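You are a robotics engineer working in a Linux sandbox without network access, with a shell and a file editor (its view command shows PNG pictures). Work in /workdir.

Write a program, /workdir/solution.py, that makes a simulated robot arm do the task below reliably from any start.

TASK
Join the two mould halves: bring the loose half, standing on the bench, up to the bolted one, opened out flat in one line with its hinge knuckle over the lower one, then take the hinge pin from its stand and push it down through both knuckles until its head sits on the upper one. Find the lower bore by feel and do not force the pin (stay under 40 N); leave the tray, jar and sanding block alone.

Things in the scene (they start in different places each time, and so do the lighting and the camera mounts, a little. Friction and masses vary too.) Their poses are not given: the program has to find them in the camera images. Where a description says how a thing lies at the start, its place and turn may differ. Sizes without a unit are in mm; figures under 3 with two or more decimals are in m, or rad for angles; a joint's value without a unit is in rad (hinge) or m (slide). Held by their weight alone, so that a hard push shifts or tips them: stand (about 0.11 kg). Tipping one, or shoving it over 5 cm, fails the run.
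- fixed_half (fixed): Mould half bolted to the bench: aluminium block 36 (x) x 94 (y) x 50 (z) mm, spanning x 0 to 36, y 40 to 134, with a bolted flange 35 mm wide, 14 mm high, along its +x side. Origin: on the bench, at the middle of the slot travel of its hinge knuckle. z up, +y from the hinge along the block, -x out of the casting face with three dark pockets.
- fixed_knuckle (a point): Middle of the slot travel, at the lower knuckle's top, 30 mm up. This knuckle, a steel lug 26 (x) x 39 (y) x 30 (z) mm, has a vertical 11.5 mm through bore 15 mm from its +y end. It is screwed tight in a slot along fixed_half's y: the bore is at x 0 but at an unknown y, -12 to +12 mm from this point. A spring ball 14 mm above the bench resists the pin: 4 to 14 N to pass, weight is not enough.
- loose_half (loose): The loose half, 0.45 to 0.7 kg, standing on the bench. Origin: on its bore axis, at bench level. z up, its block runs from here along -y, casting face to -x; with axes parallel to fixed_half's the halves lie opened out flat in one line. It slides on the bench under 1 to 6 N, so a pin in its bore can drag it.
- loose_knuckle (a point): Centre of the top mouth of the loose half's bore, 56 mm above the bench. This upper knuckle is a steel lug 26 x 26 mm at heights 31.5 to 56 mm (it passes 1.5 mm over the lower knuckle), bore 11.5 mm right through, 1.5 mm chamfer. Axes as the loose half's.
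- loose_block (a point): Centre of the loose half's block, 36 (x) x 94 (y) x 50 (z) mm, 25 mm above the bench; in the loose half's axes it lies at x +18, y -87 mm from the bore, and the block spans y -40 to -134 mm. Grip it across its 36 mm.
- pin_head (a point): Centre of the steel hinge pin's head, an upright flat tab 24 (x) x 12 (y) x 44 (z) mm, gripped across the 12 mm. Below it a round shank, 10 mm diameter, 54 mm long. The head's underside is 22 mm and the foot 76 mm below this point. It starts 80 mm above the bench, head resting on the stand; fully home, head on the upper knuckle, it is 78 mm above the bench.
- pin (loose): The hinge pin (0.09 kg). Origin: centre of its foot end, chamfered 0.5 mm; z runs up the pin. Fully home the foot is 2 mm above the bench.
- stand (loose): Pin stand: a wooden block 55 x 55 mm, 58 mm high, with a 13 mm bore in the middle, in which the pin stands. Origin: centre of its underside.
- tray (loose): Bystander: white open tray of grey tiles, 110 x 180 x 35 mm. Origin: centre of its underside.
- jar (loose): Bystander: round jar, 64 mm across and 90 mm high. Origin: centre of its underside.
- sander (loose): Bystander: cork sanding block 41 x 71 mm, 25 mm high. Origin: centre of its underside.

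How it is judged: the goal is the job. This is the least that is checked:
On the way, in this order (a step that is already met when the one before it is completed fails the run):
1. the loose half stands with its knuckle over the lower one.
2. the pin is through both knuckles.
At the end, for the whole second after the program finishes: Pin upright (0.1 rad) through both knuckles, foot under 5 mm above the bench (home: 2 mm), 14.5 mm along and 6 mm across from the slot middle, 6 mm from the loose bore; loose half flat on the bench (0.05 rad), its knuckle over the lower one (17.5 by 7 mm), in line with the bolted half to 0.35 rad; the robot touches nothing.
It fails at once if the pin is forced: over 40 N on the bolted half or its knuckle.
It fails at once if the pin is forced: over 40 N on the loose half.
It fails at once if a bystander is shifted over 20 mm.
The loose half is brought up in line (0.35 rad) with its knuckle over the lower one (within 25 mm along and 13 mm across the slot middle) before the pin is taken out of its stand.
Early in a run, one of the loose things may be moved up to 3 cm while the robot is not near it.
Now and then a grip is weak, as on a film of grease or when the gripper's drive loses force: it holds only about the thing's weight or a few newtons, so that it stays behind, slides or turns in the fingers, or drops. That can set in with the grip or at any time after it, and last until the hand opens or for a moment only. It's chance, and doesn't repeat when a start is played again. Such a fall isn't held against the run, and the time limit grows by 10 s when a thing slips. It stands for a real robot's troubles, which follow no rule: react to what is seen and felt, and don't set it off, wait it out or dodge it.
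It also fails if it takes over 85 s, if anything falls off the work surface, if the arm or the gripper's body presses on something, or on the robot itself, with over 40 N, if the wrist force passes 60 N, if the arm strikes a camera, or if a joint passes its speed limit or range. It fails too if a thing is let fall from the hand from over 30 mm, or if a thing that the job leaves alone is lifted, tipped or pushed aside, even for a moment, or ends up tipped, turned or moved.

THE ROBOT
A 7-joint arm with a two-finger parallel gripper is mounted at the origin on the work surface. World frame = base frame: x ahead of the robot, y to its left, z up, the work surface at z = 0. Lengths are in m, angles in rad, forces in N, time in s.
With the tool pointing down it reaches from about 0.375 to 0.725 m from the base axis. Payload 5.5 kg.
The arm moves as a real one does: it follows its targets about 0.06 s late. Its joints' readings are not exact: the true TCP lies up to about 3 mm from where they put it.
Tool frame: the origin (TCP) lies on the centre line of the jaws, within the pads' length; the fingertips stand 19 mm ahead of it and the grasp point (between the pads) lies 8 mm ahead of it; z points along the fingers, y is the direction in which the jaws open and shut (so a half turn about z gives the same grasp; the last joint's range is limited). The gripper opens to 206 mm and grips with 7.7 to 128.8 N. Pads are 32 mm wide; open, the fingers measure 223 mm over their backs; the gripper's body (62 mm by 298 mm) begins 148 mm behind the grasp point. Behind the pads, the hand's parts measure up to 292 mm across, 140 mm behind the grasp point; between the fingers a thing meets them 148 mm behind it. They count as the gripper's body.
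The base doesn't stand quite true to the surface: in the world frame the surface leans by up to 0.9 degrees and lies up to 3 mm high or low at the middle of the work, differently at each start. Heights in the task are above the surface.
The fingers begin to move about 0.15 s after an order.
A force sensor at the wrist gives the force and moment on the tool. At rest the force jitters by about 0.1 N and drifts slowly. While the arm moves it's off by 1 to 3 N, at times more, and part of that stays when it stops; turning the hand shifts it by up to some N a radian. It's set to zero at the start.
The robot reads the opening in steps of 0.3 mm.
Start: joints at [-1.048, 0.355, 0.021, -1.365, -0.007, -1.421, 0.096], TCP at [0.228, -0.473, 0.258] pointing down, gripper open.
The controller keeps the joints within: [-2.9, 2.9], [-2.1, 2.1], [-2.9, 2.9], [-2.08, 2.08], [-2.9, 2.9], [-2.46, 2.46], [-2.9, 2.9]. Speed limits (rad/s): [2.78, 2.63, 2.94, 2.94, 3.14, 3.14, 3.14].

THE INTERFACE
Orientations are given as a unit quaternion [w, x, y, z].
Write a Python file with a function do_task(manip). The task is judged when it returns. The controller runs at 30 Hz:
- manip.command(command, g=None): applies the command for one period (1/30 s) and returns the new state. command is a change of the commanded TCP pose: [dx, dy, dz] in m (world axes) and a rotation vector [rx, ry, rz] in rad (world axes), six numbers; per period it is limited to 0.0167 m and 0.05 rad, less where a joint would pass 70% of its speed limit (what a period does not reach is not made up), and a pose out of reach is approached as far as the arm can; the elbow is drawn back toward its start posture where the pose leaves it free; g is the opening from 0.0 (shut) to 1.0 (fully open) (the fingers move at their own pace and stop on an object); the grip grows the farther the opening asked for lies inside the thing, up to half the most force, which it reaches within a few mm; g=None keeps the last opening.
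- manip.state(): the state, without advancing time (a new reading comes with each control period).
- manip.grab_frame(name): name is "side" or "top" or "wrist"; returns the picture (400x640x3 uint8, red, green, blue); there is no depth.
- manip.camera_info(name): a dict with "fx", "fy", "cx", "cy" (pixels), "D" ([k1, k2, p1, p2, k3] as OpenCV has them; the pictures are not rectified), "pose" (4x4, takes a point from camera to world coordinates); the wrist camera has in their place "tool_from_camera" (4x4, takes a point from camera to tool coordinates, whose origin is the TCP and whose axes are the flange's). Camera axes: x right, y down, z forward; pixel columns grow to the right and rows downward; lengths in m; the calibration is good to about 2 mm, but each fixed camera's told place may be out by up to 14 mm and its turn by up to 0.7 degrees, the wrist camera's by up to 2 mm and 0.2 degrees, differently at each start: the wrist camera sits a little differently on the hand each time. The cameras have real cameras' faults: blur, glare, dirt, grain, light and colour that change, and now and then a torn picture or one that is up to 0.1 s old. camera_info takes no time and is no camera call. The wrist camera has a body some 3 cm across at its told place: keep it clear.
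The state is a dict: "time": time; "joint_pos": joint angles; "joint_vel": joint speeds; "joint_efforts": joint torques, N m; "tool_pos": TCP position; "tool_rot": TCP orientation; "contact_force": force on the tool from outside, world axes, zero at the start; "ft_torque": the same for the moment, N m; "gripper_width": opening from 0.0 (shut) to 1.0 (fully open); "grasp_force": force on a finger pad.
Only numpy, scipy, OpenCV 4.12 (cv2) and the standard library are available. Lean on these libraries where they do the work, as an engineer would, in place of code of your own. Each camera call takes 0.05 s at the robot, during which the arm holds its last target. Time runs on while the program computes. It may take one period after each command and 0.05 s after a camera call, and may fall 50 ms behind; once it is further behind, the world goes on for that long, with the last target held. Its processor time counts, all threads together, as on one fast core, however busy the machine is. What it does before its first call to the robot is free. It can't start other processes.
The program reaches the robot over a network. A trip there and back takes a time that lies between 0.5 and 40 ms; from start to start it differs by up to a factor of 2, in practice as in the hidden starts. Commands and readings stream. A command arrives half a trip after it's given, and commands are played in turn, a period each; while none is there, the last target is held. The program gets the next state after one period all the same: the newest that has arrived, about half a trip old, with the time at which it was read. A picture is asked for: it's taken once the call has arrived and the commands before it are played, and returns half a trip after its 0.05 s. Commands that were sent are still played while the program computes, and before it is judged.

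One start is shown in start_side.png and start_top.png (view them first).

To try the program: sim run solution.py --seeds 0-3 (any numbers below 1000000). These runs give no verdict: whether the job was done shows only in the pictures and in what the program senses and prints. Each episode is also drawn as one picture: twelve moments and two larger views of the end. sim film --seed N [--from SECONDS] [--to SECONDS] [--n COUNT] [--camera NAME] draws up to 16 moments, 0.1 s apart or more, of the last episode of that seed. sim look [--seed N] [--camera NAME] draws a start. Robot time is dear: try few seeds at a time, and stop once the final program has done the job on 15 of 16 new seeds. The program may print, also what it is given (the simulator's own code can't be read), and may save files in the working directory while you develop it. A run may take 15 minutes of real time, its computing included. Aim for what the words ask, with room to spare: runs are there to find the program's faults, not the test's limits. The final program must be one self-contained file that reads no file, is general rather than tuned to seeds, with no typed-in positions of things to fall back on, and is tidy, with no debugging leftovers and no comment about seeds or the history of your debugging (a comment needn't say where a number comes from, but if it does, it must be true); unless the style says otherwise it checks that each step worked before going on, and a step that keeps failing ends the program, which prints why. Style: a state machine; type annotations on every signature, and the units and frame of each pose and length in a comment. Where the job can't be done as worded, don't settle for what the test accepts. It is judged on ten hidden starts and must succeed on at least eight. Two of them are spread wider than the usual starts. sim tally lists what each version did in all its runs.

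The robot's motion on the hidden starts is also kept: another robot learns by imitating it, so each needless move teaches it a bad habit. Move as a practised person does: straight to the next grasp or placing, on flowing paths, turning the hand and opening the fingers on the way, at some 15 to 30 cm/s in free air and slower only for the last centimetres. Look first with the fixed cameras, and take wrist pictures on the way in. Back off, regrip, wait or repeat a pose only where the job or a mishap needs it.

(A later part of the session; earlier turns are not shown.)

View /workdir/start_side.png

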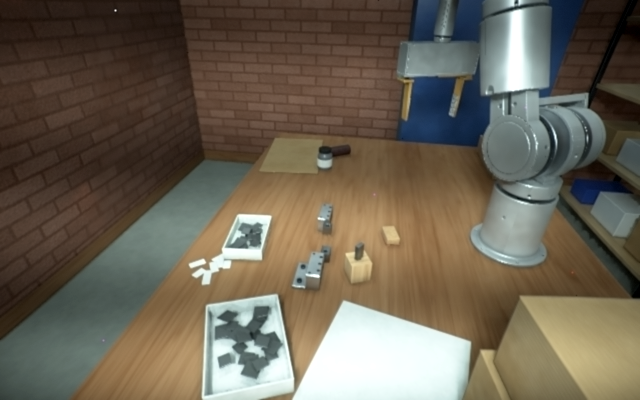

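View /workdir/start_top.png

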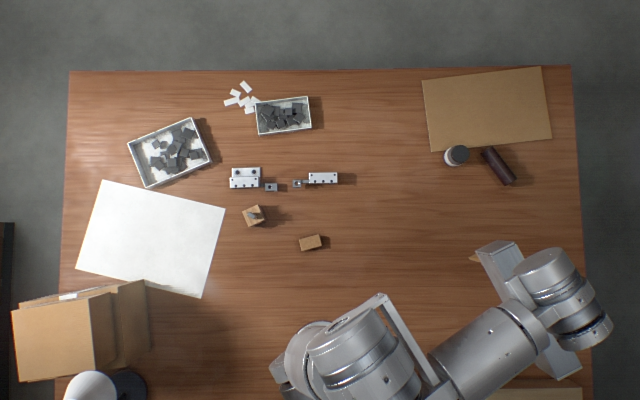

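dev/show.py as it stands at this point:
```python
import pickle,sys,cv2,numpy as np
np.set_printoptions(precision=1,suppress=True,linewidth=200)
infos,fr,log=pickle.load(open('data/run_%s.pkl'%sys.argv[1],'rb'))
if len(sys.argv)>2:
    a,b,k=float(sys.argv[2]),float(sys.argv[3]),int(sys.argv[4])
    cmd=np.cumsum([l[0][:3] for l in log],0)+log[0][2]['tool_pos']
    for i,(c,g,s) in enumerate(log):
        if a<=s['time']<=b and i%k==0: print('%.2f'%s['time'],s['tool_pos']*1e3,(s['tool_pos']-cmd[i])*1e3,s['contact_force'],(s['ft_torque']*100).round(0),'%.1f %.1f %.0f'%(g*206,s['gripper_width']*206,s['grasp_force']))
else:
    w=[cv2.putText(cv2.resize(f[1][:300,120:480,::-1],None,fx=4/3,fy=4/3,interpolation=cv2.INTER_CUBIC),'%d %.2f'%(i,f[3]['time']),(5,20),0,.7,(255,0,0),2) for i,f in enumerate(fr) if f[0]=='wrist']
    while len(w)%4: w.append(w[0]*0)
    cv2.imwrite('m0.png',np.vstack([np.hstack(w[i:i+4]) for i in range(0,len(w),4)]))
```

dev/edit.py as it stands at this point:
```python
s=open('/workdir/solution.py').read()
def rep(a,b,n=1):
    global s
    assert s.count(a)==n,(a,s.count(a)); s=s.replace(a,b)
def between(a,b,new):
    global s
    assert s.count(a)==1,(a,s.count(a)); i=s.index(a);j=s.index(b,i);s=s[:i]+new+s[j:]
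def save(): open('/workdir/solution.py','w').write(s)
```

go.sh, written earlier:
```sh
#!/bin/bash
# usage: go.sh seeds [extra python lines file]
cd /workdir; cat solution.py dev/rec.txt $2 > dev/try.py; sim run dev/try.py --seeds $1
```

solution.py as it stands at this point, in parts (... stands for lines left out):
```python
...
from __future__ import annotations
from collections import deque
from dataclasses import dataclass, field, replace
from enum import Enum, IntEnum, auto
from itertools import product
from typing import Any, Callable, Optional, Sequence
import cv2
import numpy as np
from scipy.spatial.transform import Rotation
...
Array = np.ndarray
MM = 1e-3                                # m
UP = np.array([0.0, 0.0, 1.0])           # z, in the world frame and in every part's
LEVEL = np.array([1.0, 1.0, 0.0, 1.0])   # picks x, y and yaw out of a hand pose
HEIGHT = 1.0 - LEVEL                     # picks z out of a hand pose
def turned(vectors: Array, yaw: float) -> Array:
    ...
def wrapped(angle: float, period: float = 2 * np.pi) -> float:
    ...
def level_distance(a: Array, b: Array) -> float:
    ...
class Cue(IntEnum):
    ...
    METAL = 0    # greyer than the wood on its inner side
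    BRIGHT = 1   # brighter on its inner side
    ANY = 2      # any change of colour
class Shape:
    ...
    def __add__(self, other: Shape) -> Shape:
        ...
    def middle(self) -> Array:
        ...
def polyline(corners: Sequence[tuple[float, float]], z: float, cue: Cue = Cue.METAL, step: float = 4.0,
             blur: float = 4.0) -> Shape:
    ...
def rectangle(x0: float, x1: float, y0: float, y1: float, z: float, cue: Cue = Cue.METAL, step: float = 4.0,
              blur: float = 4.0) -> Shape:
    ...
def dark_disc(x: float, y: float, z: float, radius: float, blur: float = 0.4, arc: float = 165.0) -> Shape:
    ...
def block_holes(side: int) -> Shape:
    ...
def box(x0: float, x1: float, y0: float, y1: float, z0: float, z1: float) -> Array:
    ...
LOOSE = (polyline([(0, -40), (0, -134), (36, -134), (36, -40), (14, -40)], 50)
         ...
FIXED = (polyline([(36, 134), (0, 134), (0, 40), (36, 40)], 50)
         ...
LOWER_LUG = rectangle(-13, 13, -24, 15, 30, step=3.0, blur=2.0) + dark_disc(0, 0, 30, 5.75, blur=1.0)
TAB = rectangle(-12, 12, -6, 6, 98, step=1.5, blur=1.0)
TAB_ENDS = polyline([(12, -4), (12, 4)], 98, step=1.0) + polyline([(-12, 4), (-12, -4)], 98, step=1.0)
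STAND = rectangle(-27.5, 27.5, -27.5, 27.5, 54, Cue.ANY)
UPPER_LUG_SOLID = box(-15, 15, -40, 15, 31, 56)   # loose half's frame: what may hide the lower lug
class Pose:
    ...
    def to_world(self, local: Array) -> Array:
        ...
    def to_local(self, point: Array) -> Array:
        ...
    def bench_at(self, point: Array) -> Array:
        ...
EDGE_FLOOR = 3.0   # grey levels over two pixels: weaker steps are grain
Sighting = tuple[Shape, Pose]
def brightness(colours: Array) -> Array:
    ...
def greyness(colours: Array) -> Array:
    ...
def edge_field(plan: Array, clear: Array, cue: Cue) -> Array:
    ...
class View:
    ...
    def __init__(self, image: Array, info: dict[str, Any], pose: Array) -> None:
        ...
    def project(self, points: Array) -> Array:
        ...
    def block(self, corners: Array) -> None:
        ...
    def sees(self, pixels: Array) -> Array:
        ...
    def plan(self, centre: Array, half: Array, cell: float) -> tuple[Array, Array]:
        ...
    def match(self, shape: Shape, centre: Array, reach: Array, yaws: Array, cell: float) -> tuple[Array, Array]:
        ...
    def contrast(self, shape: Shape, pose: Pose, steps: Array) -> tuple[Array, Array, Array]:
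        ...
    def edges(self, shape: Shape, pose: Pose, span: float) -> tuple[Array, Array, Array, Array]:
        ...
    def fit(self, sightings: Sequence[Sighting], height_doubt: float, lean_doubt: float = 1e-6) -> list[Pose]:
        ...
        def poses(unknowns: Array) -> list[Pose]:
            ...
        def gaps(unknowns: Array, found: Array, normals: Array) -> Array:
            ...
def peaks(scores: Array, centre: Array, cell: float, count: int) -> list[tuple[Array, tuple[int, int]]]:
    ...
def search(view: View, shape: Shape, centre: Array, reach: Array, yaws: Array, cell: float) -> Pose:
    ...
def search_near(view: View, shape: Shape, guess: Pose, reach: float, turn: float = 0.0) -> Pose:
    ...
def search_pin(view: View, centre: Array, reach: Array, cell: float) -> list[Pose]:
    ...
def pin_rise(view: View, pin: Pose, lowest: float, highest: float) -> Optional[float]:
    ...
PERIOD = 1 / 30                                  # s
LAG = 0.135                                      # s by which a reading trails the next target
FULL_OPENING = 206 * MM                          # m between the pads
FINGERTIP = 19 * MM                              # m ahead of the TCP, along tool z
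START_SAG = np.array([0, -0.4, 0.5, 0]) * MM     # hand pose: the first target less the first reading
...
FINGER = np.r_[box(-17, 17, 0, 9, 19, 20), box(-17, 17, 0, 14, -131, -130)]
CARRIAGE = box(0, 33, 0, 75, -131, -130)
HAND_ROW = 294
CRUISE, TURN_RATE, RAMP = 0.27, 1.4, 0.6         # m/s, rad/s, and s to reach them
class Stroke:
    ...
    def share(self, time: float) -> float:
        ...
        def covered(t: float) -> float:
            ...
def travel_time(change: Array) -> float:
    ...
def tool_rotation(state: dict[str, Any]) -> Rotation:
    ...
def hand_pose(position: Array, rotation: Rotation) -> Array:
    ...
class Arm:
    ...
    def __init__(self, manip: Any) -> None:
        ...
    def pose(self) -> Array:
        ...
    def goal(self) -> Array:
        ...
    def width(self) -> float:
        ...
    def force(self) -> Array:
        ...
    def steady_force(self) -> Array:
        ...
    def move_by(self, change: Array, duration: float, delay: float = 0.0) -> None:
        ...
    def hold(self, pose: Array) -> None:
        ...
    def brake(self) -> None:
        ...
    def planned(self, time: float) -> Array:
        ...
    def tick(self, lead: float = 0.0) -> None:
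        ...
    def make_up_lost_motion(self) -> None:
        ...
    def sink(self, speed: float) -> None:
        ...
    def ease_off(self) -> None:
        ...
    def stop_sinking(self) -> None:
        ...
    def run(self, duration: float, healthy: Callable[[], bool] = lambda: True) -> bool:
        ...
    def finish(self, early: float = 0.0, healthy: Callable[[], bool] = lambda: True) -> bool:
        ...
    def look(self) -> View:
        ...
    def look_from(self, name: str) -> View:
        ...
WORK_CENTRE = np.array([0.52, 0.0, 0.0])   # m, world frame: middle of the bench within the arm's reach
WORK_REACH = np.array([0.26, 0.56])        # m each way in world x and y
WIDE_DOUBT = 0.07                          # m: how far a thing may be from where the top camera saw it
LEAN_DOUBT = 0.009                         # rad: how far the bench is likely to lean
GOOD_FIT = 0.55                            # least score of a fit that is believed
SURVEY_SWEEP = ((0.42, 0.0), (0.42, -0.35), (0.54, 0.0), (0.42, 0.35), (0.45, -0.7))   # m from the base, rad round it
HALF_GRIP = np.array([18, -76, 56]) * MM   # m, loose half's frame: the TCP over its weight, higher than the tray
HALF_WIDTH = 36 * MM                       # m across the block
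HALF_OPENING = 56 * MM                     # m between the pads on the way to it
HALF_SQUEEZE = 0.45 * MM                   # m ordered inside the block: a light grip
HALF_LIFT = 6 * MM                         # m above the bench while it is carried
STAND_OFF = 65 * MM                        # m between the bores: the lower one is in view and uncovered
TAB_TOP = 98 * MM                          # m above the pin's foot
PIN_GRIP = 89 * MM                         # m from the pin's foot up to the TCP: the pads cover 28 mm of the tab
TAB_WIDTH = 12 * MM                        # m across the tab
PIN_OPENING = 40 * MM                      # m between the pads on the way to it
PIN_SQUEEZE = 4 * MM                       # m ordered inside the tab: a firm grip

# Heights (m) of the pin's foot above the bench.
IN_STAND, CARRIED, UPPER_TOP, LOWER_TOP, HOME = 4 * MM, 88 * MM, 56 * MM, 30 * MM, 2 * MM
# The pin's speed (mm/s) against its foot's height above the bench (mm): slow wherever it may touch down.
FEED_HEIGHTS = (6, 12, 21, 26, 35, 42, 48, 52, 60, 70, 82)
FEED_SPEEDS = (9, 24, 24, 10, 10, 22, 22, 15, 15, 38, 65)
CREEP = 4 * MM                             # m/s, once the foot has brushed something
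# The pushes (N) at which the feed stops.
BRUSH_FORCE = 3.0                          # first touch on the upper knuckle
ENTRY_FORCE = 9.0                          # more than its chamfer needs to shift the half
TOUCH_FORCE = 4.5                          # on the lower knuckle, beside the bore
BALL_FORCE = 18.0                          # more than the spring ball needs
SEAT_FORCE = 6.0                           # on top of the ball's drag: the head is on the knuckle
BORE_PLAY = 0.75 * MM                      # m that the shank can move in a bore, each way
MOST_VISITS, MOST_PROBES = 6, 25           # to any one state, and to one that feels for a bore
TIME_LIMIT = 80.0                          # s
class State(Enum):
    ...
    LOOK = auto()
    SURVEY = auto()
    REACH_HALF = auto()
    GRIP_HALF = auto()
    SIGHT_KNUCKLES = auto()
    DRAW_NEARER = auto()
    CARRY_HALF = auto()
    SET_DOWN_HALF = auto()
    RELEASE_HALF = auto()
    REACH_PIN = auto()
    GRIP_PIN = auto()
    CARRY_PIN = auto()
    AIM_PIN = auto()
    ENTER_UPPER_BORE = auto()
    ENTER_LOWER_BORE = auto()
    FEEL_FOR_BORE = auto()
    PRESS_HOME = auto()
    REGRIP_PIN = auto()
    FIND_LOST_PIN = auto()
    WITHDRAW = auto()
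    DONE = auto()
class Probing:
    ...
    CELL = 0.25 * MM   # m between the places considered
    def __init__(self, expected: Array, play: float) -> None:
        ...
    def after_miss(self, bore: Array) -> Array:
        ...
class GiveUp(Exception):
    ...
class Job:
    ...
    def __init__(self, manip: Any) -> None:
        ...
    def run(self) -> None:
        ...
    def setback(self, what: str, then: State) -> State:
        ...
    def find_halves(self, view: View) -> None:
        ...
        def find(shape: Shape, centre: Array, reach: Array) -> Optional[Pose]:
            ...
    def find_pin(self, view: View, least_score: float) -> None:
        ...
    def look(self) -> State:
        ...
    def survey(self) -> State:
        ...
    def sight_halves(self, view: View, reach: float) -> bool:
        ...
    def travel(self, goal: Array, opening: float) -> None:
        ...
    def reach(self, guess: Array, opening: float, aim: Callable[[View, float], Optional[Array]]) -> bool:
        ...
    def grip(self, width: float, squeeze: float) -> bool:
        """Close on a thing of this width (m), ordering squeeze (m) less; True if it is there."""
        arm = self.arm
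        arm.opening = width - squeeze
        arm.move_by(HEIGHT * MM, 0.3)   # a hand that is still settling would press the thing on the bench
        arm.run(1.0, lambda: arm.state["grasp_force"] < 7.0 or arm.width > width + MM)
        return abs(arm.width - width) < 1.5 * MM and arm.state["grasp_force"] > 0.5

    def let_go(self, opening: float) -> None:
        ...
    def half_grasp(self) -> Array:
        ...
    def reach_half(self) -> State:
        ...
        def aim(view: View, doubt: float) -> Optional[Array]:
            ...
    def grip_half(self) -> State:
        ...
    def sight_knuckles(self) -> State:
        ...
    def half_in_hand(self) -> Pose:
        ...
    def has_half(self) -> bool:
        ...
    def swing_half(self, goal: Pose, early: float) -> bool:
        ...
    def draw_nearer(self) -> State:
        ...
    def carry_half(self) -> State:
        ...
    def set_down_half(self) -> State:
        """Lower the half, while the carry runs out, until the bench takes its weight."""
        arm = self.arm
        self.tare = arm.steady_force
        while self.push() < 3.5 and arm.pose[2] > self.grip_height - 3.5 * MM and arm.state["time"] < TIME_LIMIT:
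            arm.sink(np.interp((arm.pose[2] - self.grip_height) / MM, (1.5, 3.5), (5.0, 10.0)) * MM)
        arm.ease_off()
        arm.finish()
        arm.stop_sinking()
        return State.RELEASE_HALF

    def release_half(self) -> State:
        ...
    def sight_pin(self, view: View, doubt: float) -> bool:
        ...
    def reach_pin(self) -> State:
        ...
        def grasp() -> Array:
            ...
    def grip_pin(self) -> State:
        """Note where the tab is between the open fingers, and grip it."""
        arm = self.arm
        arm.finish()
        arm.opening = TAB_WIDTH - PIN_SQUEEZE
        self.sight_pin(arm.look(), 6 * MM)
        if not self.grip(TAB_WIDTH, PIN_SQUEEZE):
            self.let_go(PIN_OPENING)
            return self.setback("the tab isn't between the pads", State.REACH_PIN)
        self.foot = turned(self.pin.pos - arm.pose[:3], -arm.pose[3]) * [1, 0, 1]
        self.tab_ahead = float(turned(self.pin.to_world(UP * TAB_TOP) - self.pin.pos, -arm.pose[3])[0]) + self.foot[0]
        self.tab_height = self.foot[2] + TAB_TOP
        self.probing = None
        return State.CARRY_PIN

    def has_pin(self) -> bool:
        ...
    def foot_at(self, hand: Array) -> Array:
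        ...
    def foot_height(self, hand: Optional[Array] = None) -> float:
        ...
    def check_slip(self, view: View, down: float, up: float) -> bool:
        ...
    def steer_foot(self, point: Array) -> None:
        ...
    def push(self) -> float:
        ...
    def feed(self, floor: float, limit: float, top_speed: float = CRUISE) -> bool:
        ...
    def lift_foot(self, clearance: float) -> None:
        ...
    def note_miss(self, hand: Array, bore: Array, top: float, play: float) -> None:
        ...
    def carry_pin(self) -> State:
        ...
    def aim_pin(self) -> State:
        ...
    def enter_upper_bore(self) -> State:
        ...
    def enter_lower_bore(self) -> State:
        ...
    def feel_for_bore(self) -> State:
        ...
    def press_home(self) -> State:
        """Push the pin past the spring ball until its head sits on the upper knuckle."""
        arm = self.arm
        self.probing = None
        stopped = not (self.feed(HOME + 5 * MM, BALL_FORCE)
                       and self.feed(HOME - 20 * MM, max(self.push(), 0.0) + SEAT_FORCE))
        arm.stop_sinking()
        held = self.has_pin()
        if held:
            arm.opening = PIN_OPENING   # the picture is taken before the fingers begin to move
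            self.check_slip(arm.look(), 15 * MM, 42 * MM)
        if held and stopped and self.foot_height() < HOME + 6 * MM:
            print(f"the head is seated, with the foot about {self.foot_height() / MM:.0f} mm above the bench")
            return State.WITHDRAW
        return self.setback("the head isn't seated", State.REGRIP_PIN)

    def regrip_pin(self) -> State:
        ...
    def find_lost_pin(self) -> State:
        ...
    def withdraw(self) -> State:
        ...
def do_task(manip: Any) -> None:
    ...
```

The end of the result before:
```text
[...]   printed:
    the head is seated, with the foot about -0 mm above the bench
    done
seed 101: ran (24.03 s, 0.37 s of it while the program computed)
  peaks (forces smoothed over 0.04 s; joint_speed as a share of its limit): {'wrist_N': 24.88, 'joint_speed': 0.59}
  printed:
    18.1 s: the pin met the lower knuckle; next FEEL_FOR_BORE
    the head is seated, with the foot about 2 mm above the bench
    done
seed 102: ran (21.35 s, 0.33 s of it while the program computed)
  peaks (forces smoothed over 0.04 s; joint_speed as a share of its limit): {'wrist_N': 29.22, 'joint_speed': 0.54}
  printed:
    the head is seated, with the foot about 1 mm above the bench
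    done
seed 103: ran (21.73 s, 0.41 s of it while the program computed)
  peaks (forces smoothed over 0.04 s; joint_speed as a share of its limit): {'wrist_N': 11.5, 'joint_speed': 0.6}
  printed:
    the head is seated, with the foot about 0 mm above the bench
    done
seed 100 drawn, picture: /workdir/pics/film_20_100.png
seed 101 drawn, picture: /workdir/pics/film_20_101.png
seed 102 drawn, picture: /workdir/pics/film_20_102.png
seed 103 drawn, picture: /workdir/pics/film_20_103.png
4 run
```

```bash
cd /workdir && cat > dev/ends.py <<'E'
import sys,cv2,numpy as np
w=[]
for f in sys.argv[1:]:
    im=cv2.imread(f);a=cv2.resize(im[775:975,130:430],None,fx=2,fy=2,interpolation=cv2.INTER_CUBIC)
    w.append(cv2.putText(a,f.split('_')[-1][:-4],(5,25),0,.8,(255,0,0),2))
while len(w)%2: w.append(w[0]*0)
cv2.imwrite('/workdir/dev/m0.png',np.vstack([np.hstack(w[i:i+2]) for i in range(0,len(w),2)]))
E
python3 dev/ends.py pics/film_20_10?.png
```

View /workdir/dev/m0.png

View /workdir/pics/film_20_102.png

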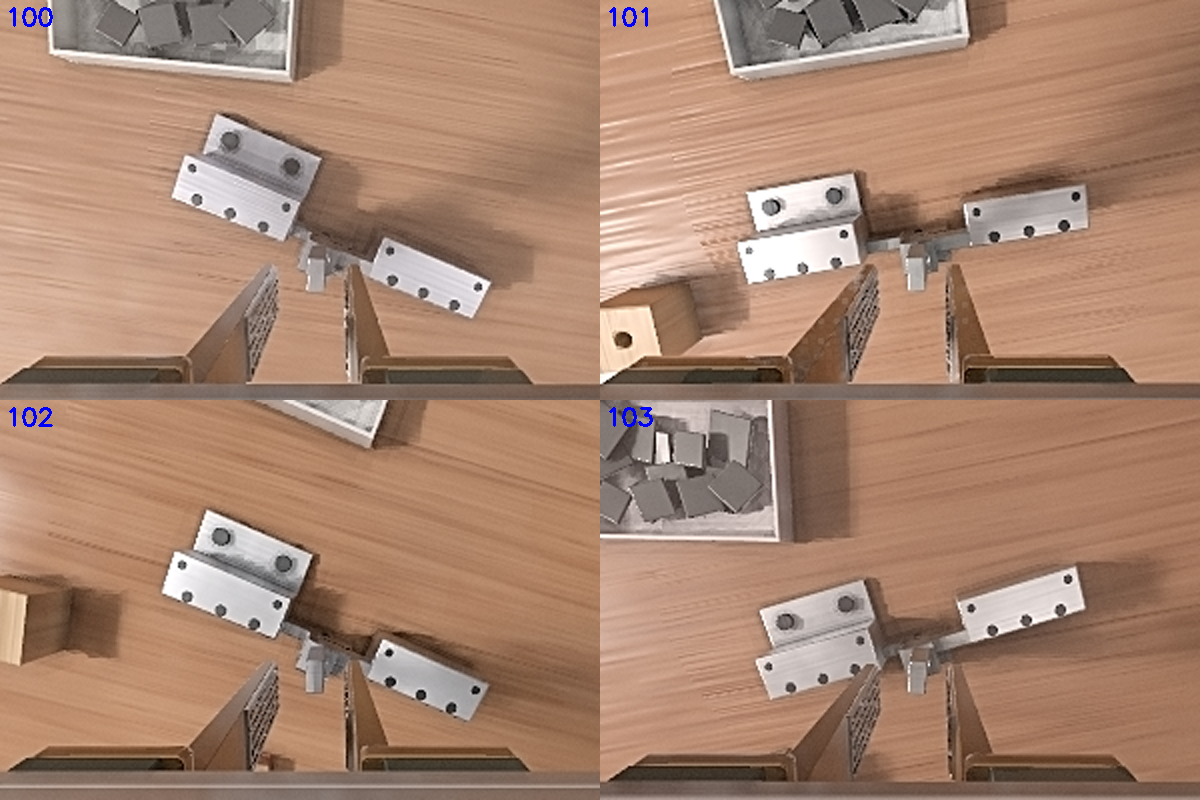

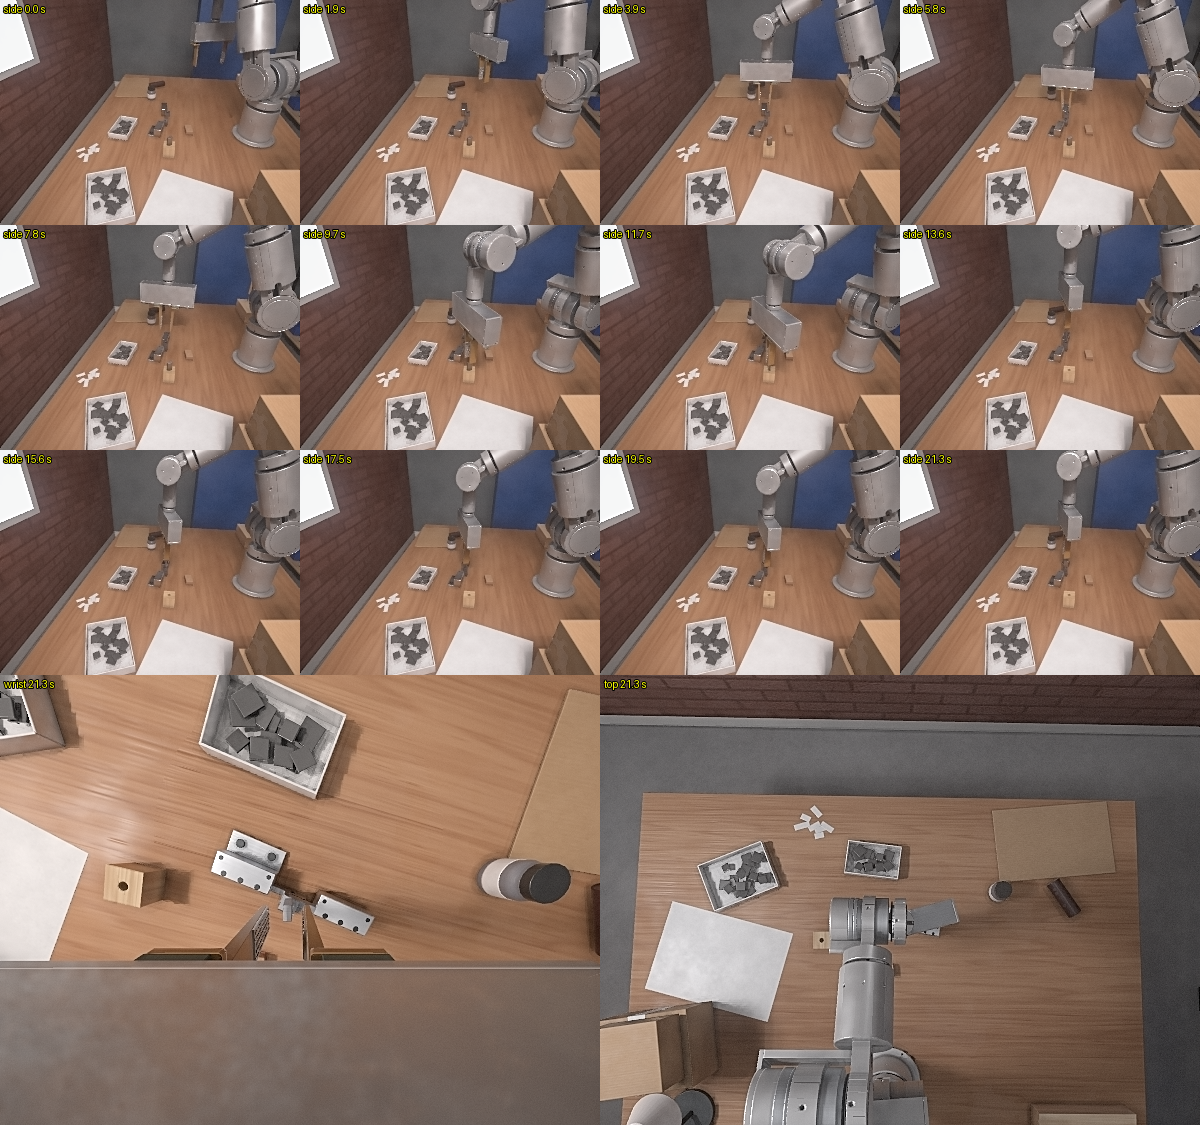

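```bash
cd /workdir/dev && ./go.sh 102 | grep -v pic
```

```text
seed 102: ran (21.42 s, 0.39 s of it while the program computed)
  peaks (forces smoothed over 0.04 s; joint_speed as a share of its limit): {'wrist_N': 28.35, 'joint_speed': 0.54}
  printed:
    0.0 look dFz 0..0 
    0.0 reach_half dFz -2..2 
    4.3 grip_half dFz -5..13 
    4.9 sight_knuckles dFz -1..0 grip 18 mounty -0.3
    5.0 carry_half dFz -17..0 
    5.8 set_down_half dFz -0..5 
    6.8 release_half dFz 0..39 placed [-1.2  0.2  1.3] slot 5.0
    7.2 reach_pin dFz -3..2 
    10.7 grip_pin dFz -1..0 foot [ -0.5   0.  -88.5] h 6.6
    11.2 carry_pin dFz -2..1 
       rise 1.0
    13.3 aim_pin dFz -1..1 foot [ -0.5   0.  -88.5] h 68.7
       rise 1.0
    14.1 enter_upper_bore dFz 0..1 foot [ -0.5   0.  -88.5] h 46.4
       rise 1.0
    15.4 enter_lower_bore dFz -0..0 foot [ -0.4   0.2 -88.5] h 45.2
       rise 1.0
    15.6 feel_for_bore dFz -1..0 foot [ -0.4   0.2 -88.5] h 20.7
       rise 1.0
    the head is seated, with the foot about 1 mm above the bench
    17.6 press_home dFz -1..10 foot [ -0.4   0.2 -88.5] h 1.4
    19.0 withdraw dFz -11..0 
    done
    KEY afd94e
1 run
```

```bash
cd /workdir/dev && python3 show.py afd94e 4.2 7.4 1; for k in e83226c 5f722a f981ae 0214a8 dfb932 93cdb3; do echo $k; python3 - $k <<'E'
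import pickle,sys,numpy as np
k=sys.argv[1];I,fr,log=pickle.load(open('data/run_%s.pkl'%k,'rb'));ev=pickle.load(open('data/ev_%s.pkl'%k,'rb'))
st={e[1]:e for e in ev if e[0]=='state'}
t=np.array([l[2]['time'] for l in log]);z=np.array([l[2]['tool_pos'][2] for l in log])*1e3;F=np.array([l[2]['contact_force'][2] for l in log])
g=z[np.searchsorted(t,st['grip_half'][3])];i=np.searchsorted(t,st['set_down_half'][3])
print(np.round(z[i-6:i+7]-g,1));print(np.round(F[i-6:i+7]))
E
done
```

```text
4.21 [ 504.8 -163.2   60.8] [-0.9  0.1  5.5] [ 0.4  0.3 -0.4] [-3.  1. -0.] 56.0 55.9 0
4.24 [ 504.6 -163.2   58.2] [-1.1  0.1  4.4] [ 0.6  0.6 -0.6] [-2.  0.  0.] 56.0 55.9 0
4.28 [ 504.5 -163.2   56. ] [-1.2  0.1  3.4] [ 0.7  0.6 -0.2] [-2.  0. -0.] 56.0 55.9 0
4.31 [ 504.5 -163.2   54.1] [-1.1  0.1  2.5] [ 0.3  0.2 -0.6] [-3. -0. -1.] 56.0 55.9 0
4.34 [ 504.7 -163.2   52.7] [-1.   0.1  1.7] [ 1.1 -0.2 -0.6] [-2. -0. -0.] 56.0 55.9 0
4.38 [ 504.8 -163.3   51.6] [-0.9  0.   1. ] [ 1.7 -0.2 -0.6] [-4. -6. -0.] 35.6 55.9 0
4.41 [ 504.8 -163.3   50.8] [-0.9 -0.   0.3] [ 1.3 -0.7  0.2] [-4. -5.  0.] 35.6 55.9 0
4.44 [ 504.6 -163.2   50.2] [-1.1  0.  -0.3] [ 1.1 -0.7 -0.4] [-5. -4. -0.] 35.6 55.9 0
4.47 [ 504.3 -163.2   49.8] [-1.4  0.1 -0.9] [ 1.3 -0.6 -0.2] [-3. -4.  0.] 35.6 55.9 0
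4.51 [ 503.8 -163.1   49.6] [-1.9  0.2 -1.3] [ 1.1 -0.5 -0.1] [-3. -3. -0.] 35.6 55.9 0
4.54 [ 503.3 -163.    49.6] [-2.4  0.3 -1.6] [ 0.2 -0.2 -0.4] [-2.  2. -1.] 35.6 55.6 0
4.58 [ 503.1 -162.9   49.7] [-2.5  0.4 -1.5] [ 0.2 -0.1 -0.5] [-2.  2. -0.] 35.6 51.9 0
4.61 [ 503.3 -162.9   50. ] [-2.4  0.3 -1.3] [ 0.2 -0.1 -0.4] [-1.  3. -1.] 35.6 45.7 0
4.64 [ 503.8 -163.1   50.4] [-1.8  0.2 -0.9] [ 0.4 -0.4 -0.4] [-2.  3.  0.] 35.6 40.7 0
4.67 [ 504.6 -163.2   51. ] [-1.1  0.  -0.4] [ 0.3 -0.1 -0.2] [-2.  1. -0.] 35.6 38.0 0
4.71 [ 505.3 -163.4   51.4] [-0.3 -0.2  0.1] [ 0.7 -0.5 -0.1] [-3. -1. -0.] 35.6 36.7 0
4.74 [ 506.  -163.6   51.8] [ 0.3 -0.3  0.5] [ 1.2 -0.4 -0.2] [-2.  8. -1.] 35.6 36.1 0
4.78 [ 506.4 -163.7   52. ] [ 0.8 -0.4  0.7] [ 0.4 -0.4 -5.9] [-3.  5. -1.] 35.6 36.1 15
4.81 [ 506.7 -163.7   52. ] [ 1.  -0.4  0.7] [ 0.9 -0.1 -5.6] [ 1. -3.  0.] 35.6 35.8 18
4.84 [ 506.8 -163.7   51.9] [ 1.1 -0.5  0.6] [ 1.2 -0.5 -5.3] [-0. -7. -0.] 35.6 35.8 18
4.88 [ 506.8 -163.7   51.8] [ 1.2 -0.4  0.5] [-1.5  1.8 12. ] [58. 84. -1.] 35.6 35.8 18
4.91 [ 506.9 -163.7   51.8] [ 1.3 -0.5  0.5] [-2.3  1.3 10.9] [ 45. 110.  -3.] 35.6 35.8 18
5.03 [ 507.1 -163.9   51.9] [ 1.4 -0.6  0.5] [-1.   1.4  5.7] [57. 60. -3.] 35.6 35.8 18
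5.07 [ 507.1 -163.9   51.9] [ 1.5 -0.7  0.4] [-1.   1.   4.7] [40. 66. -4.] 35.6 35.8 18
5.10 [ 507.2 -163.9   51.9] [ 1.5 -0.6  0.1] [-0.8 -0.9  5.8] [-21.  63.  -4.] 35.6 35.8 18
5.13 [ 507.2 -163.9   51.9] [ 1.5 -0.6 -0.3] [-0.4 -1.2  3.5] [-37.  43.   0.] 35.6 35.8 18
5.17 [ 507.2 -163.8   51.9] [ 1.5 -0.5 -1. ] [ 1.  -1.1 -2.8] [-20.   4.   1.] 35.6 35.8 18
5.20 [ 507.  -163.6   52. ] [ 1.4 -0.4 -1.7] [ 1.1 -0.2 -6.1] [ 2. -7. -1.] 35.6 35.8 18
5.23 [ 506.6 -163.5   52.2] [ 0.9 -0.2 -2.3] [ 1.3  0.  -6.1] [ 4. -3. -0.] 35.6 35.8 18
5.27 [ 506.  -163.4   52.6] [ 0.4 -0.2 -2.8] [ 0.9 -0.1 -6. ] [ 2. -1.  1.] 35.6 35.8 18
5.30 [ 505.6 -163.5   53.1] [ 0.1 -0.3 -3. ] [ 0.4 -0.  -6.5] [-1.  4. -0.] 35.6 35.8 18
5.33 [ 505.3 -163.5   53.7] [-0.  -0.4 -3. ] [ 0.5 -0.3 -5.7] [-2.  4.  0.] 35.6 35.8 18
5.37 [ 505.2 -163.5   54.3] [ 0.2 -0.7 -2.8] [ 0.7 -0.3 -5.7] [-3.  2. -0.] 35.6 35.8 18
5.40 [ 505.2 -163.4   54.8] [ 0.6 -1.2 -2.5] [ 1.  -0.1 -5.5] [-4. -2. -0.] 35.6 35.8 18
5.43 [ 505.2 -163.2   55.3] [ 1.2 -1.8 -2.1] [ 0.8 -0.4 -5.1] [-5. -7.  2.] 35.6 35.8 18
5.47 [ 505.1 -163.    55.5] [ 1.9 -2.5 -1.8] [ 1.1 -0.4 -5.2] [ -7. -11.   0.] 35.6 35.8 18
5.50 [ 504.8 -162.5   55.6] [ 2.3 -3.4 -1.7] [ 0.8 -0.1 -5.7] [-7. -6.  0.] 35.6 35.8 18
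5.53 [ 504.3 -161.9   55.8] [ 2.8 -4.5 -1.6] [ 1.3 -0.4 -5.8] [ -9. -10.   1.] 35.6 35.8 18
5.57 [ 503.9 -161.    56.1] [ 3.3 -5.7 -1.2] [ 1.  -0.5 -6.3] [-12.  -4.   0.] 35.6 35.8 18
5.60 [ 503.4 -159.9   56.6] [ 3.8 -6.9 -0.8] [ 0.8 -2.2 -5.7] [-13. -12.  -0.] 35.6 35.8 18
5.63 [ 502.4 -158.5   57. ] [ 3.9 -8.  -0.4] [ 1.6 -2.4 -5.2] [-16. -20.  -0.] 35.6 35.8 18
5.67 [ 501.1 -156.6   57.2] [ 3.5 -9.  -0.1] [ 0.6 -1.2 -4.8] [-14.  -1.  -0.] 35.6 35.8 18
5.70 [ 499.8 -154.3   57.4] [ 3.1 -9.8  0. ] [ 0.9 -0.8 -4.5] [-13.  -0.   0.] 35.6 35.8 18
5.73 [ 498.5 -151.8   57.4] [  2.8 -10.5   0.1] [ 0.9 -0.2 -4.9] [-13.  -4.  -1.] 35.6 35.8 18
5.77 [ 497.4 -148.9   57.4] [  2.3 -10.9   0. ] [ 0.6 -0.5 -5.4] [-11.  -4.  -0.] 35.6 35.8 18
5.80 [ 496.2 -145.7   57.3] [  1.7 -11.1  -0. ] [ 0.8  0.3 -6.1] [-9. -2. -0.] 35.6 35.8 18
5.83 [ 495.  -142.4   57.3] [  1.1 -11.1   0.1] [ 0.4 -0.5 -5.2] [-6.  2. -2.] 35.6 35.8 18
5.87 [ 494.  -138.9   57.2] [  0.4 -10.9   0.4] [-0.4  0.  -5.3] [-4.  5. -1.] 35.6 35.8 18
5.90 [ 493.3 -135.3   57.2] [ -0.2 -10.5   0.7] [ 0.5 -0.6 -4.6] [ 1.  6. -1.] 35.6 35.8 18
5.93 [ 492.8 -131.8   57.1] [-0.6 -9.9  1. ] [ 0.4 -0.6 -5.1] [ 2.  5. -0.] 35.6 35.8 18
5.97 [ 492.6 -128.3   56.9] [-0.9 -9.2  1.1] [ 0.6 -0.3 -5.2] [ 4.  3. -1.] 35.6 35.8 18
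6.00 [ 492.5 -125.    56.6] [-1.2 -8.3  1.2] [-0.2 -0.  -5.2] [ 5. -0. -1.] 35.6 35.8 18
6.03 [ 492.5 -121.8   56.3] [-1.4 -7.2  1.2] [ 0.5  0.2 -5.4] [ 8.  4. -1.] 35.6 35.8 18
6.07 [ 492.8 -118.9   55.9] [-1.3 -6.2  1.1] [ 0.5  0.9 -6.4] [10.  4. -1.] 35.6 35.8 18
6.10 [ 493.2 -116.2   55.6] [-1.1 -5.   1.1] [ 0.7 -0.3 -6.1] [10. -2. -1.] 35.6 35.8 18
6.13 [ 493.8 -113.8   55.3] [-0.7 -3.9  1.1] [ 0.6  0.1 -6.1] [12. -4. -0.] 35.6 35.8 18
6.17 [ 494.3 -111.8   55. ] [-0.3 -2.9  1.2] [ 0.2 -0.  -5.4] [12. -5.  0.] 35.6 35.8 18
6.20 [ 494.7 -110.2   54.7] [ 0.  -1.9  1.2] [ 0.8  0.4 -5.5] [13. -6.  0.] 35.6 35.8 18
6.23 [ 495.  -108.9   54.5] [ 0.3 -1.1  1.3] [ 0.2  0.4 -5.7] [14. -5.  1.] 35.6 35.8 18
6.27 [ 495.2 -108.1   54.4] [ 0.4 -0.5  1.4] [ 0.6  0.6 -6. ] [13. -4. -0.] 35.6 35.8 18
6.30 [ 495.4 -107.6   54.3] [ 0.6 -0.2  1.6] [ 0.4  0.5 -5.8] [10. -3.  0.] 35.6 35.8 18
6.33 [ 495.5 -107.5   54.2] [ 0.7 -0.1  1.8] [ 0.8  0.4 -5.7] [ 8. -2. -0.] 35.6 35.8 18
6.37 [ 495.5 -107.6   54.3] [ 0.8 -0.2  2. ] [ 0.7  0.1 -5.7] [ 5. -2. -0.] 35.6 35.8 18
6.40 [ 495.6 -107.8   54.3] [ 0.8 -0.4  2. ] [ 0.5  0.  -6. ] [ 2. -0.  0.] 35.6 35.8 18
6.43 [ 495.7 -108.2   54.3] [ 0.9 -0.7  2.1] [ 0.4 -0.8 -5.9] [-1. -1. -0.] 35.6 35.8 18
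6.47 [ 495.7 -108.5   54.4] [ 0.9 -1.   2.2] [ 0.8 -0.8 -5.9] [-2. -3. -0.] 35.6 35.8 18
6.50 [ 495.6 -108.7   54.4] [ 0.8 -1.3  2.3] [ 0.7 -0.6 -5.6] [-4. -2. -0.] 35.6 35.8 18
6.53 [ 495.5 -108.8   54.5] [ 0.7 -1.4  2.4] [ 0.6 -0.6 -5.4] [-4. -1. -1.] 35.6 35.8 18
6.57 [ 495.4 -108.9   54.5] [ 0.6 -1.4  2.4] [ 0.9 -0.8 -5.2] [-4. -2. -0.] 35.6 35.8 18
6.60 [ 495.2 -108.8   54.4] [ 0.4 -1.4  2.4] [ 0.9 -0.6 -5.4] [-3.  0. -0.] 35.6 35.8 18
6.63 [ 495.  -108.7   54.2] [ 0.3 -1.3  2.2] [ 0.8 -0.6 -5.4] [-2. -1. -0.] 35.6 35.8 18
6.67 [ 494.8 -108.6   53.9] [ 0.  -1.2  2. ] [ 0.8 -0.1 -5.5] [-2. -1. -0.] 35.6 35.8 18
6.70 [ 494.6 -108.4   53.6] [-0.2 -1.   1.7] [ 0.7 -0.2 -5.5] [-1. -2. -0.] 35.6 35.8 18
6.73 [ 494.3 -108.2   53.2] [-0.5 -0.8  1.4] [ 1.  -0.6 -5.2] [ 0. -2.  0.] 35.6 35.8 18
6.77 [ 494.  -108.1   52.8] [-0.8 -0.6  1.1] [ 0.6 -0.  -5.5] [-0. -0. -0.] 35.6 35.8 18
6.80 [ 493.7 -107.9   52.4] [-1.1 -0.5  1. ] [ 0.2  0.5 -1. ] [-0. -6.  1.] 35.6 35.8 18
6.83 [ 493.7 -107.9   52.3] [-1.1 -0.5  0.4] [-1.4  4.  38.3] [122.  78. -10.] 56.0 35.8 18
6.93 [ 493.7 -107.9   52.4] [-1.1 -0.5  0.5] [2.4 0.3 3.6] [ 12. -52.  -2.] 56.0 35.8 18
6.97 [ 493.7 -107.9   52.4] [-1.1 -0.5  0.5] [3.4 0.2 7.3] [  8. -80.   1.] 56.0 35.8 18
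7.00 [ 493.7 -107.9   52.4] [-1.1 -0.5  0.4] [ 2.7 -1.1  1.1] [-12. -28.  -0.] 56.0 36.4 0
7.03 [ 493.6 -107.8   52.3] [-1.2 -0.4  0.3] [ 1.4 -0.5  0.3] [-5. -9.  0.] 56.0 40.1 0
7.07 [ 493.4 -107.7   52.1] [-1.4 -0.3  0.2] [ 0.2 -0.1 -0.4] [-2.  4. -0.] 56.0 46.3 0
7.10 [ 493.3 -107.6   52. ] [-1.5 -0.2  0.1] [ 0.4 -0.3 -0. ] [-1.  3. -0.] 56.0 51.1 0
7.13 [ 493.3 -107.6   51.9] [-1.5 -0.2 -0. ] [ 0.6 -0.4  0. ] [-1.  2.  0.] 56.0 53.5 0
7.26 [ 494.1 -107.9   52. ] [-0.7 -0.5  0. ] [ 0.3 -0.2 -0. ] [-3. -0. -0.] 56.0 55.9 0
7.29 [ 494.4 -108.    52.1] [-0.4 -0.5 -0.1] [ 0.8 -0.4  0.2] [-4. -3. -0.] 56.0 55.9 0
7.33 [ 494.7 -108.    52.1] [-0.1 -0.6 -0.5] [ 0.8 -0.3  0.1] [-3. -1.  0.] 56.0 55.9 0
7.36 [ 494.9 -107.9   52.2] [ 0.1 -0.5 -1.3] [ 0.9 -0.3 -0.2] [-3.  0. -0.] 56.0 55.9 0
7.39 [ 495.1 -107.8   52.3] [ 0.3 -0.3 -2.6] [ 0.7 -0.1 -0.1] [-2. -0. -0.] 56.0 55.9 0
e83226c
[ 1.2  1.   0.8  0.5  0.2 -0.  -0.3 -0.4 -0.2 -0.2 -0.2 -0.3 -0.3]
[-5. -5. -5. -5. -5. -5.  0. 13. -4. -5. -1. -0. -0.]
5f722a
f981ae
0214a8
dfb932
93cdb3
Traceback (most recent call last):
  File "<stdin>", line 5, in <module>
KeyError: 'set_down_half'
Traceback (most recent call last):
  File "<stdin>", line 5, in <module>
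KeyError: 'set_down_half'
Traceback (most recent call last):
  File "<stdin>", line 5, in <module>
KeyError: 'set_down_half'
Traceback (most recent call last):
  File "<stdin>", line 5, in <module>
KeyError: 'set_down_half'
Traceback (most recent call last):
  File "<stdin>", line 5, in <module>
KeyError: 'set_down_half'
```

```bash
cd /workdir/dev && python3 - <<'E'
from edit import *
rep('''        arm.move_by(HEIGHT * MM, 0.3)   # a hand that is still settling would press the thing on the bench
''','')
rep('''        self.sight_pin(arm.look(), 6 * MM)
''','''        self.sight_pin(arm.look(), 6 * MM)
        arm.move_by(HEIGHT * MM, 0.3)   # a hand that is still settling would press the pin on its stand
''')
between('''        """Lower the half, while the carry runs out''','''        arm.ease_off()''','''        """Lower the half, while the carry runs out, until it touches the bench or all but does.

        It makes the last millimetre by its own weight: the stiff arm would knock it on the bench.
        """
        arm = self.arm
        self.tare = arm.steady_force
        while self.push() < 3.5 and arm.pose[2] > self.grip_height + 1.7 * MM and arm.state["time"] < TIME_LIMIT:
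            arm.sink(8 * MM)
''')
rep("FEED_SPEEDS = (9, 24, 24, 10, 10, 22, 22, 15, 15, 38, 65)","FEED_SPEEDS = (9, 24, 24, 8, 8, 22, 22, 15, 15, 38, 65)")
rep("{self.foot_height() / MM:.0f} mm above","{round(self.foot_height() / MM)} mm above")
import edit; edit.save()
E
cd ..; sim run solution.py --seeds 104-107
```

```text
seed 104: ran (21.12 s, 0.35 s of it while the program computed)
  peaks (forces smoothed over 0.04 s; joint_speed as a share of its limit): {'wrist_N': 8.61, 'joint_speed': 0.47}
  printed:
    the head is seated, with the foot about 2 mm above the bench
    done
seed 105: ran (27.97 s, 0.41 s of it while the program computed)
  peaks (forces smoothed over 0.04 s; joint_speed as a share of its limit): {'wrist_N': 21.74, 'joint_speed': 0.59}
  printed:
    18.2 s: the pin met the lower knuckle; next FEEL_FOR_BORE
    21.2 s: the pin met the lower knuckle; next FEEL_FOR_BORE
    21.9 s: the pin met the lower knuckle; next FEEL_FOR_BORE
    the head is seated, with the foot about 2 mm above the bench
    done
seed 106: ran (22.09 s, 0.46 s of it while the program computed)
  peaks (forces smoothed over 0.04 s; joint_speed as a share of its limit): {'wrist_N': 10.41, 'joint_speed': 0.53}
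  printed:
    the head is seated, with the foot about 2 mm above the bench
    done
seed 107: ran (47.02 s, 1.12 s of it while the program computed)
  peaks (forces smoothed over 0.04 s; joint_speed as a share of its limit): {'wrist_N': 6.26, 'joint_speed': 0.6}
  printed:
    12.0 s: the pin isn't under the hand; next SURVEY
    18.7 s: the pin isn't under the hand; next SURVEY
    24.5 s: the pin isn't under the hand; next SURVEY
    26.7 s: still not found; next SURVEY
    33.2 s: the pin isn't under the hand; next SURVEY
    38.5 s: the pin isn't under the hand; next SURVEY
    45.2 s: the pin isn't under the hand; next SURVEY
    gave up: SURVEY keeps failing
seed 104 drawn, picture: /workdir/pics/film_25_104.png
seed 105 drawn, picture: /workdir/pics/film_25_105.png
seed 106 drawn, picture: /workdir/pics/film_25_106.png
seed 107 drawn, picture: /workdir/pics/film_25_107.png
4 run
```

View /workdir/pics/film_25_107.png

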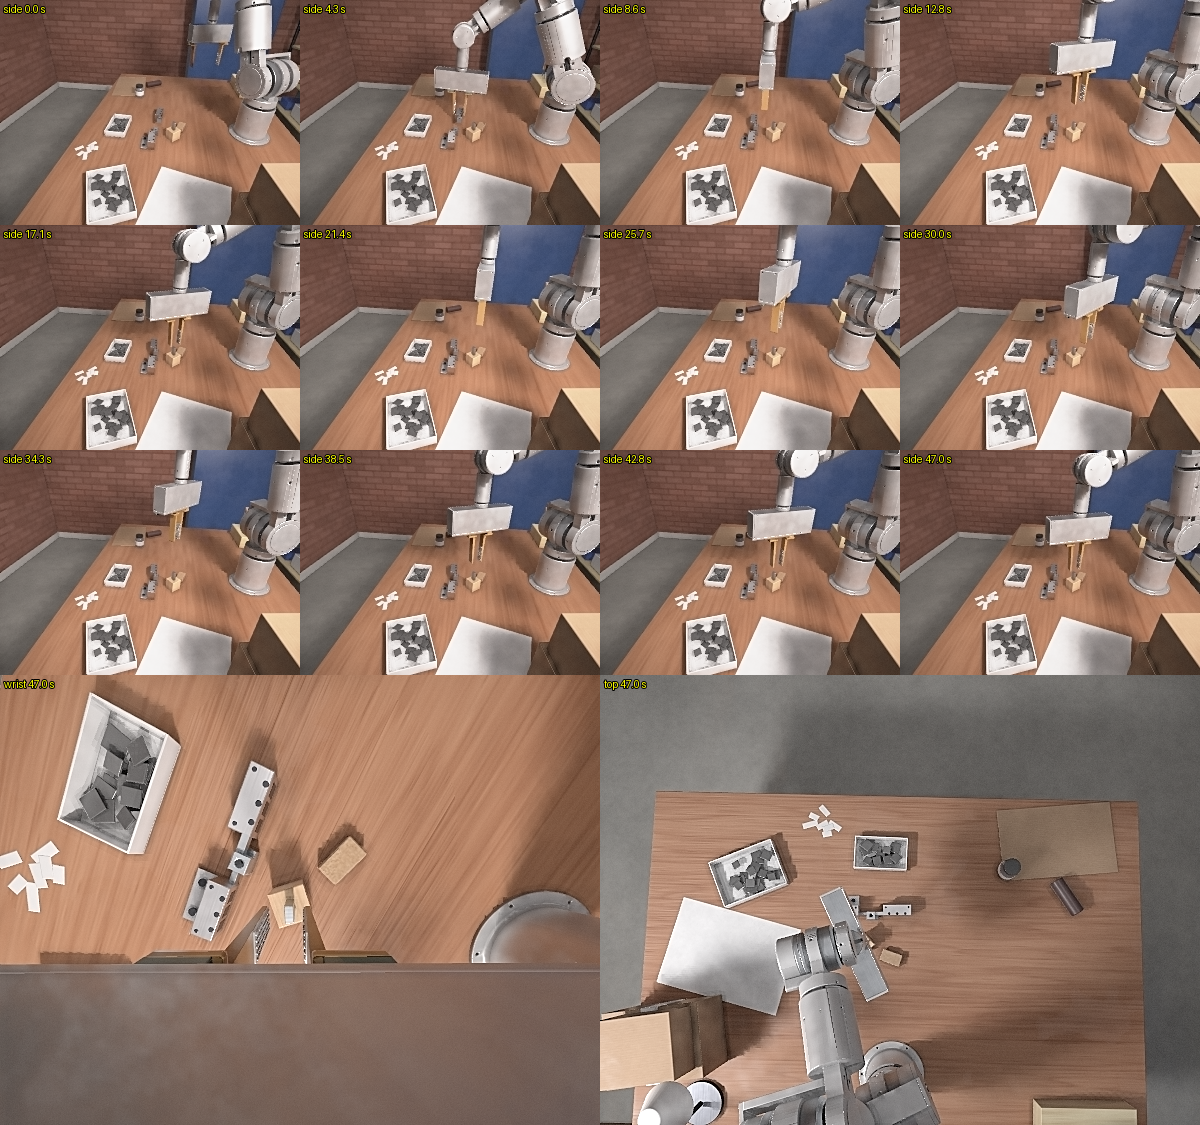

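```bash
cd /workdir/dev && cat > stop.txt <<'E'
_sv=Job.survey
def _s2(self):
    if self.visits[State.SURVEY]>1: raise GiveUp('dev stop')
    return _sv(self)
Job.survey=_s2
E
./go.sh 105,107 dev/stop.txt
```

```text
seed 105: stopped at 29.37 s: the force at the wrist passed 60 N (29.37 s, 0.27 s of it while the program computed)
  peaks (forces smoothed over 0.04 s; joint_speed as a share of its limit): {'wrist_N': 63.16, 'joint_speed': 0.59}
  printed:
       pic0 ? [582.7 154.4   0. ] -0.062 r0.62 s1.00 [-0. -0.]
       pic0 L [567.4  98.7  -0.2] 0.009 r0.63 s0.96 [-0.  0.]
    0.0 look dFz 0..0 
       pic1 L [550.1  77.3   4.6] 0.010 r0.88 s0.87 [ 0. -0.]
       pic2 L [550.1  77.5   3.5] 0.014 r0.90 s0.90 [-0. -0.]
    0.0 reach_half dFz -2..2 
    4.4 grip_half dFz -5..1 
       pic3 L [552.   77.8   3.1] 0.014 r0.63 s0.80 [ 0. -0.]
       pic3 lug [561.2 130.3   3.2] -0.078 r0.89 s0.75 [ 0. -0.]
    4.9 sight_knuckles dFz -0..0 grip 18 mounty -2.1
    5.0 carry_half dFz -1..1 
    5.8 set_down_half dFz 0..1 
       pic4 L [559.5 129.2   3.4] -0.063 r0.73 s0.77 [-0.  0.]
       pic4 L [559.3 129.1   3. ] -0.063 r0.77 s0.80 | F [561.8 132.2   3. ] -0.038 r0.45 s0.69 [-3.1 -1.2]
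    6.5 release_half dFz -1..7 placed [-1.9 -1.2 -0.2] slot -1.9
       pic5 tab [409.4 216.    7.4] 2.806 r0.34 s0.48 [-0.  0.]
       pic6 tab [390.6 246.2   7.4] 2.692 r0.74 s1.00 [ 0. -0.]
       pic6 stand [390.  245.8   6.5] 1.224 r0.52 s0.98 [ 0. -0.]
       pic7 tab [390.6 245.2   6.9] 2.695 r0.73 s0.77 [0. 0.]
       pic7 stand [390.  246.5   6.2] 1.225 r0.57 s0.91 [ 0. -0.]
    6.9 reach_pin dFz -3..2 
       pic8 tab [390.1 245.8   6.5] 2.619 r0.37 s0.58 [0. 0.]
    10.9 grip_pin dFz 0..6 foot [  0.5  -0.  -88. ] h 3.3
    11.4 carry_pin dFz -7..0 
       rise 2.5
       pic9 L [560.5 128.3   3.7] -0.061 r0.85 s0.92 | F [562.3 131.9   3.7] -0.041 r0.65 s0.58 [-0.1  0.6]
    13.3 aim_pin dFz 0..2 foot [  0.5  -0.  -88. ] h 68.8
       rise 2.0
       pic10 L [560.9 128.2   3.2] -0.064 r0.76 s0.81 | F [561.2 132.1   3.2] -0.062 r0.59 s0.57 [-0.4  0.8]
    14.1 enter_upper_bore dFz -1..0 foot [  0.5  -0.  -88. ] h 46.4
       rise -3.5
       pic11 L [560.7 128.    2.4] -0.062 r0.70 s0.83 | F [562.2 130.9   2.4] -0.043 r0.57 s0.54 [ 1.4 -3. ]
       pic11 L [560.8 128.2   2.9] -0.063 r0.70 s0.81 [ 0. -0.]
    15.4 enter_lower_bore dFz -0..0 foot [  0.5  -0.  -88. ] h 44.4
       rise -3.5
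    18.3 s: the pin met the lower knuckle; next FEEL_FOR_BORE
    15.5 feel_for_bore dFz 0..21 foot [  1.5   0.2 -86.1] h 32.6
       rise -3.5
    21.2 s: the pin met the lower knuckle; next FEEL_FOR_BORE
    18.3 feel_for_bore dFz -0..25 foot [ -1.    0.2 -86.1] h 30.1
       rise -3.5
    21.9 s: the pin met the lower knuckle; next FEEL_FOR_BORE
    21.2 feel_for_bore dFz -9..1 foot [ -1.    0.2 -86.1] h 33.3
       rise -3.5
    24.5 s: the pin met the lower knuckle; next FEEL_FOR_BORE
    21.9 feel_for_bore dFz -1..14 foot [  0.2   1.2 -86.1] h 32.8
       rise -3.5
    27.2 s: the pin met the lower knuckle; next FEEL_FOR_BORE
    24.5 feel_for_bore dFz -0..18 foot [  1.   -1.2 -86.1] h 30.1
       rise -3.0
    27.8 s: the pin met the lower knuckle; next FEEL_FOR_BORE
    27.2 feel_for_bore dFz -8..0 foot [  1.   -1.2 -86.1] h 32.5
    KEY c43708
seed 107: ran (20.55 s, 0.53 s of it while the program computed)
  peaks (forces smoothed over 0.04 s; joint_speed as a share of its limit): {'wrist_N': 6.26, 'joint_speed': 0.49}
  printed:
       pic0 ? [520.5  61.4  -0.5] 0.040 r0.70 s0.98 [-0. -0.]
       pic0 L [507.  -17.1  -0.8] -0.121 r0.60 s0.96 [-0.  0.]
    0.0 look dFz 0..0 
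       pic1 L [509.1   2.6   0.8] -0.111 r0.87 s0.93 [-0. -0.]
       pic2 L [508.8   0.6   0.4] -0.117 r0.84 s0.97 [-0. -0.]
    0.0 reach_half dFz -2..2 
    4.3 grip_half dFz -5..1 
       pic3 L [509.2   0.5  -1.3] -0.112 r0.59 s0.90 [-0.  0.]
       pic3 lug [521.1  79.9  -1.4] 0.036 r0.81 s0.88 [-0.  0.]
    4.8 sight_knuckles dFz 0..4 grip 18 mounty -0.6
    5.0 carry_half dFz -11..0 
    5.8 set_down_half dFz -1..1 
       pic4 L [520.9  79.2  -0.3] 0.036 r0.66 s0.77 [-0.  0.]
       pic4 L [520.7  78.6  -1.5] 0.037 r0.77 s0.76 | F [521.9  79.8  -1.5] 0.050 r0.49 s0.80 [-2.9 -4.5]
    6.5 release_half dFz -0..6 placed [-0.4 -1.3 -0.2] slot 0.2
       pic5 tab [427.5 103.3   2.6] 2.085 r0.52 s0.67 [-0.  0.]
       pic5 stand [427.7 103.5   3.5] 0.768 r0.46 s0.89 [-0.  0.]
       pic6 tab [429.4 103.2   3.1] 2.020 r0.50 s0.40 [-0. -0.]
       pic7 tab [428.9 103.4   3.1] 2.039 r0.46 s0.40 [-0.  0.]
       pic8 tab [428.7 103.2   3.1] 2.064 r0.47 s0.40 [-0.  0.]
       pic9 tab [428.8 103.4   3.1] 2.045 r0.47 s0.42 [-0.  0.]
       pic10 tab [428.8 103.4   3.1] 2.048 r0.47 s0.40 [-0.  0.]
    12.1 s: the pin isn't under the hand; next SURVEY
    6.9 reach_pin dFz -3..2 
    12.1 survey dFz -2..2 
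       pic12 tab [429.8 103.5   2.6] 2.061 r0.61 s0.52 [-0. -0.]
       pic12 stand [428.6 102.1   9.3] 0.771 r0.87 s0.93 [-0.  0.]
       pic13 tab [429.1 102.1   3.5] 2.046 r0.48 s0.42 [-0.  0.]
       pic14 tab [428.8 103.3   3.5] 2.025 r0.49 s0.42 [-0.  0.]
       pic15 tab [428.8 103.4   3.5] 2.048 r0.47 s0.42 [-0.  0.]
       pic16 tab [428.8 103.3   3.5] 2.046 r0.47 s0.40 [-0.  0.]
       pic17 tab [428.9 103.3   3.5] 2.009 r0.47 s0.42 [-0.  0.]
    18.7 s: the pin isn't under the hand; next SURVEY
    14.3 reach_pin dFz -2..3 
    gave up: dev stop
    KEY a5818a
seed 105 drawn, picture: /workdir/pics/film_27_105.png
seed 107 drawn, picture: /workdir/pics/film_27_107.png
2 run
```

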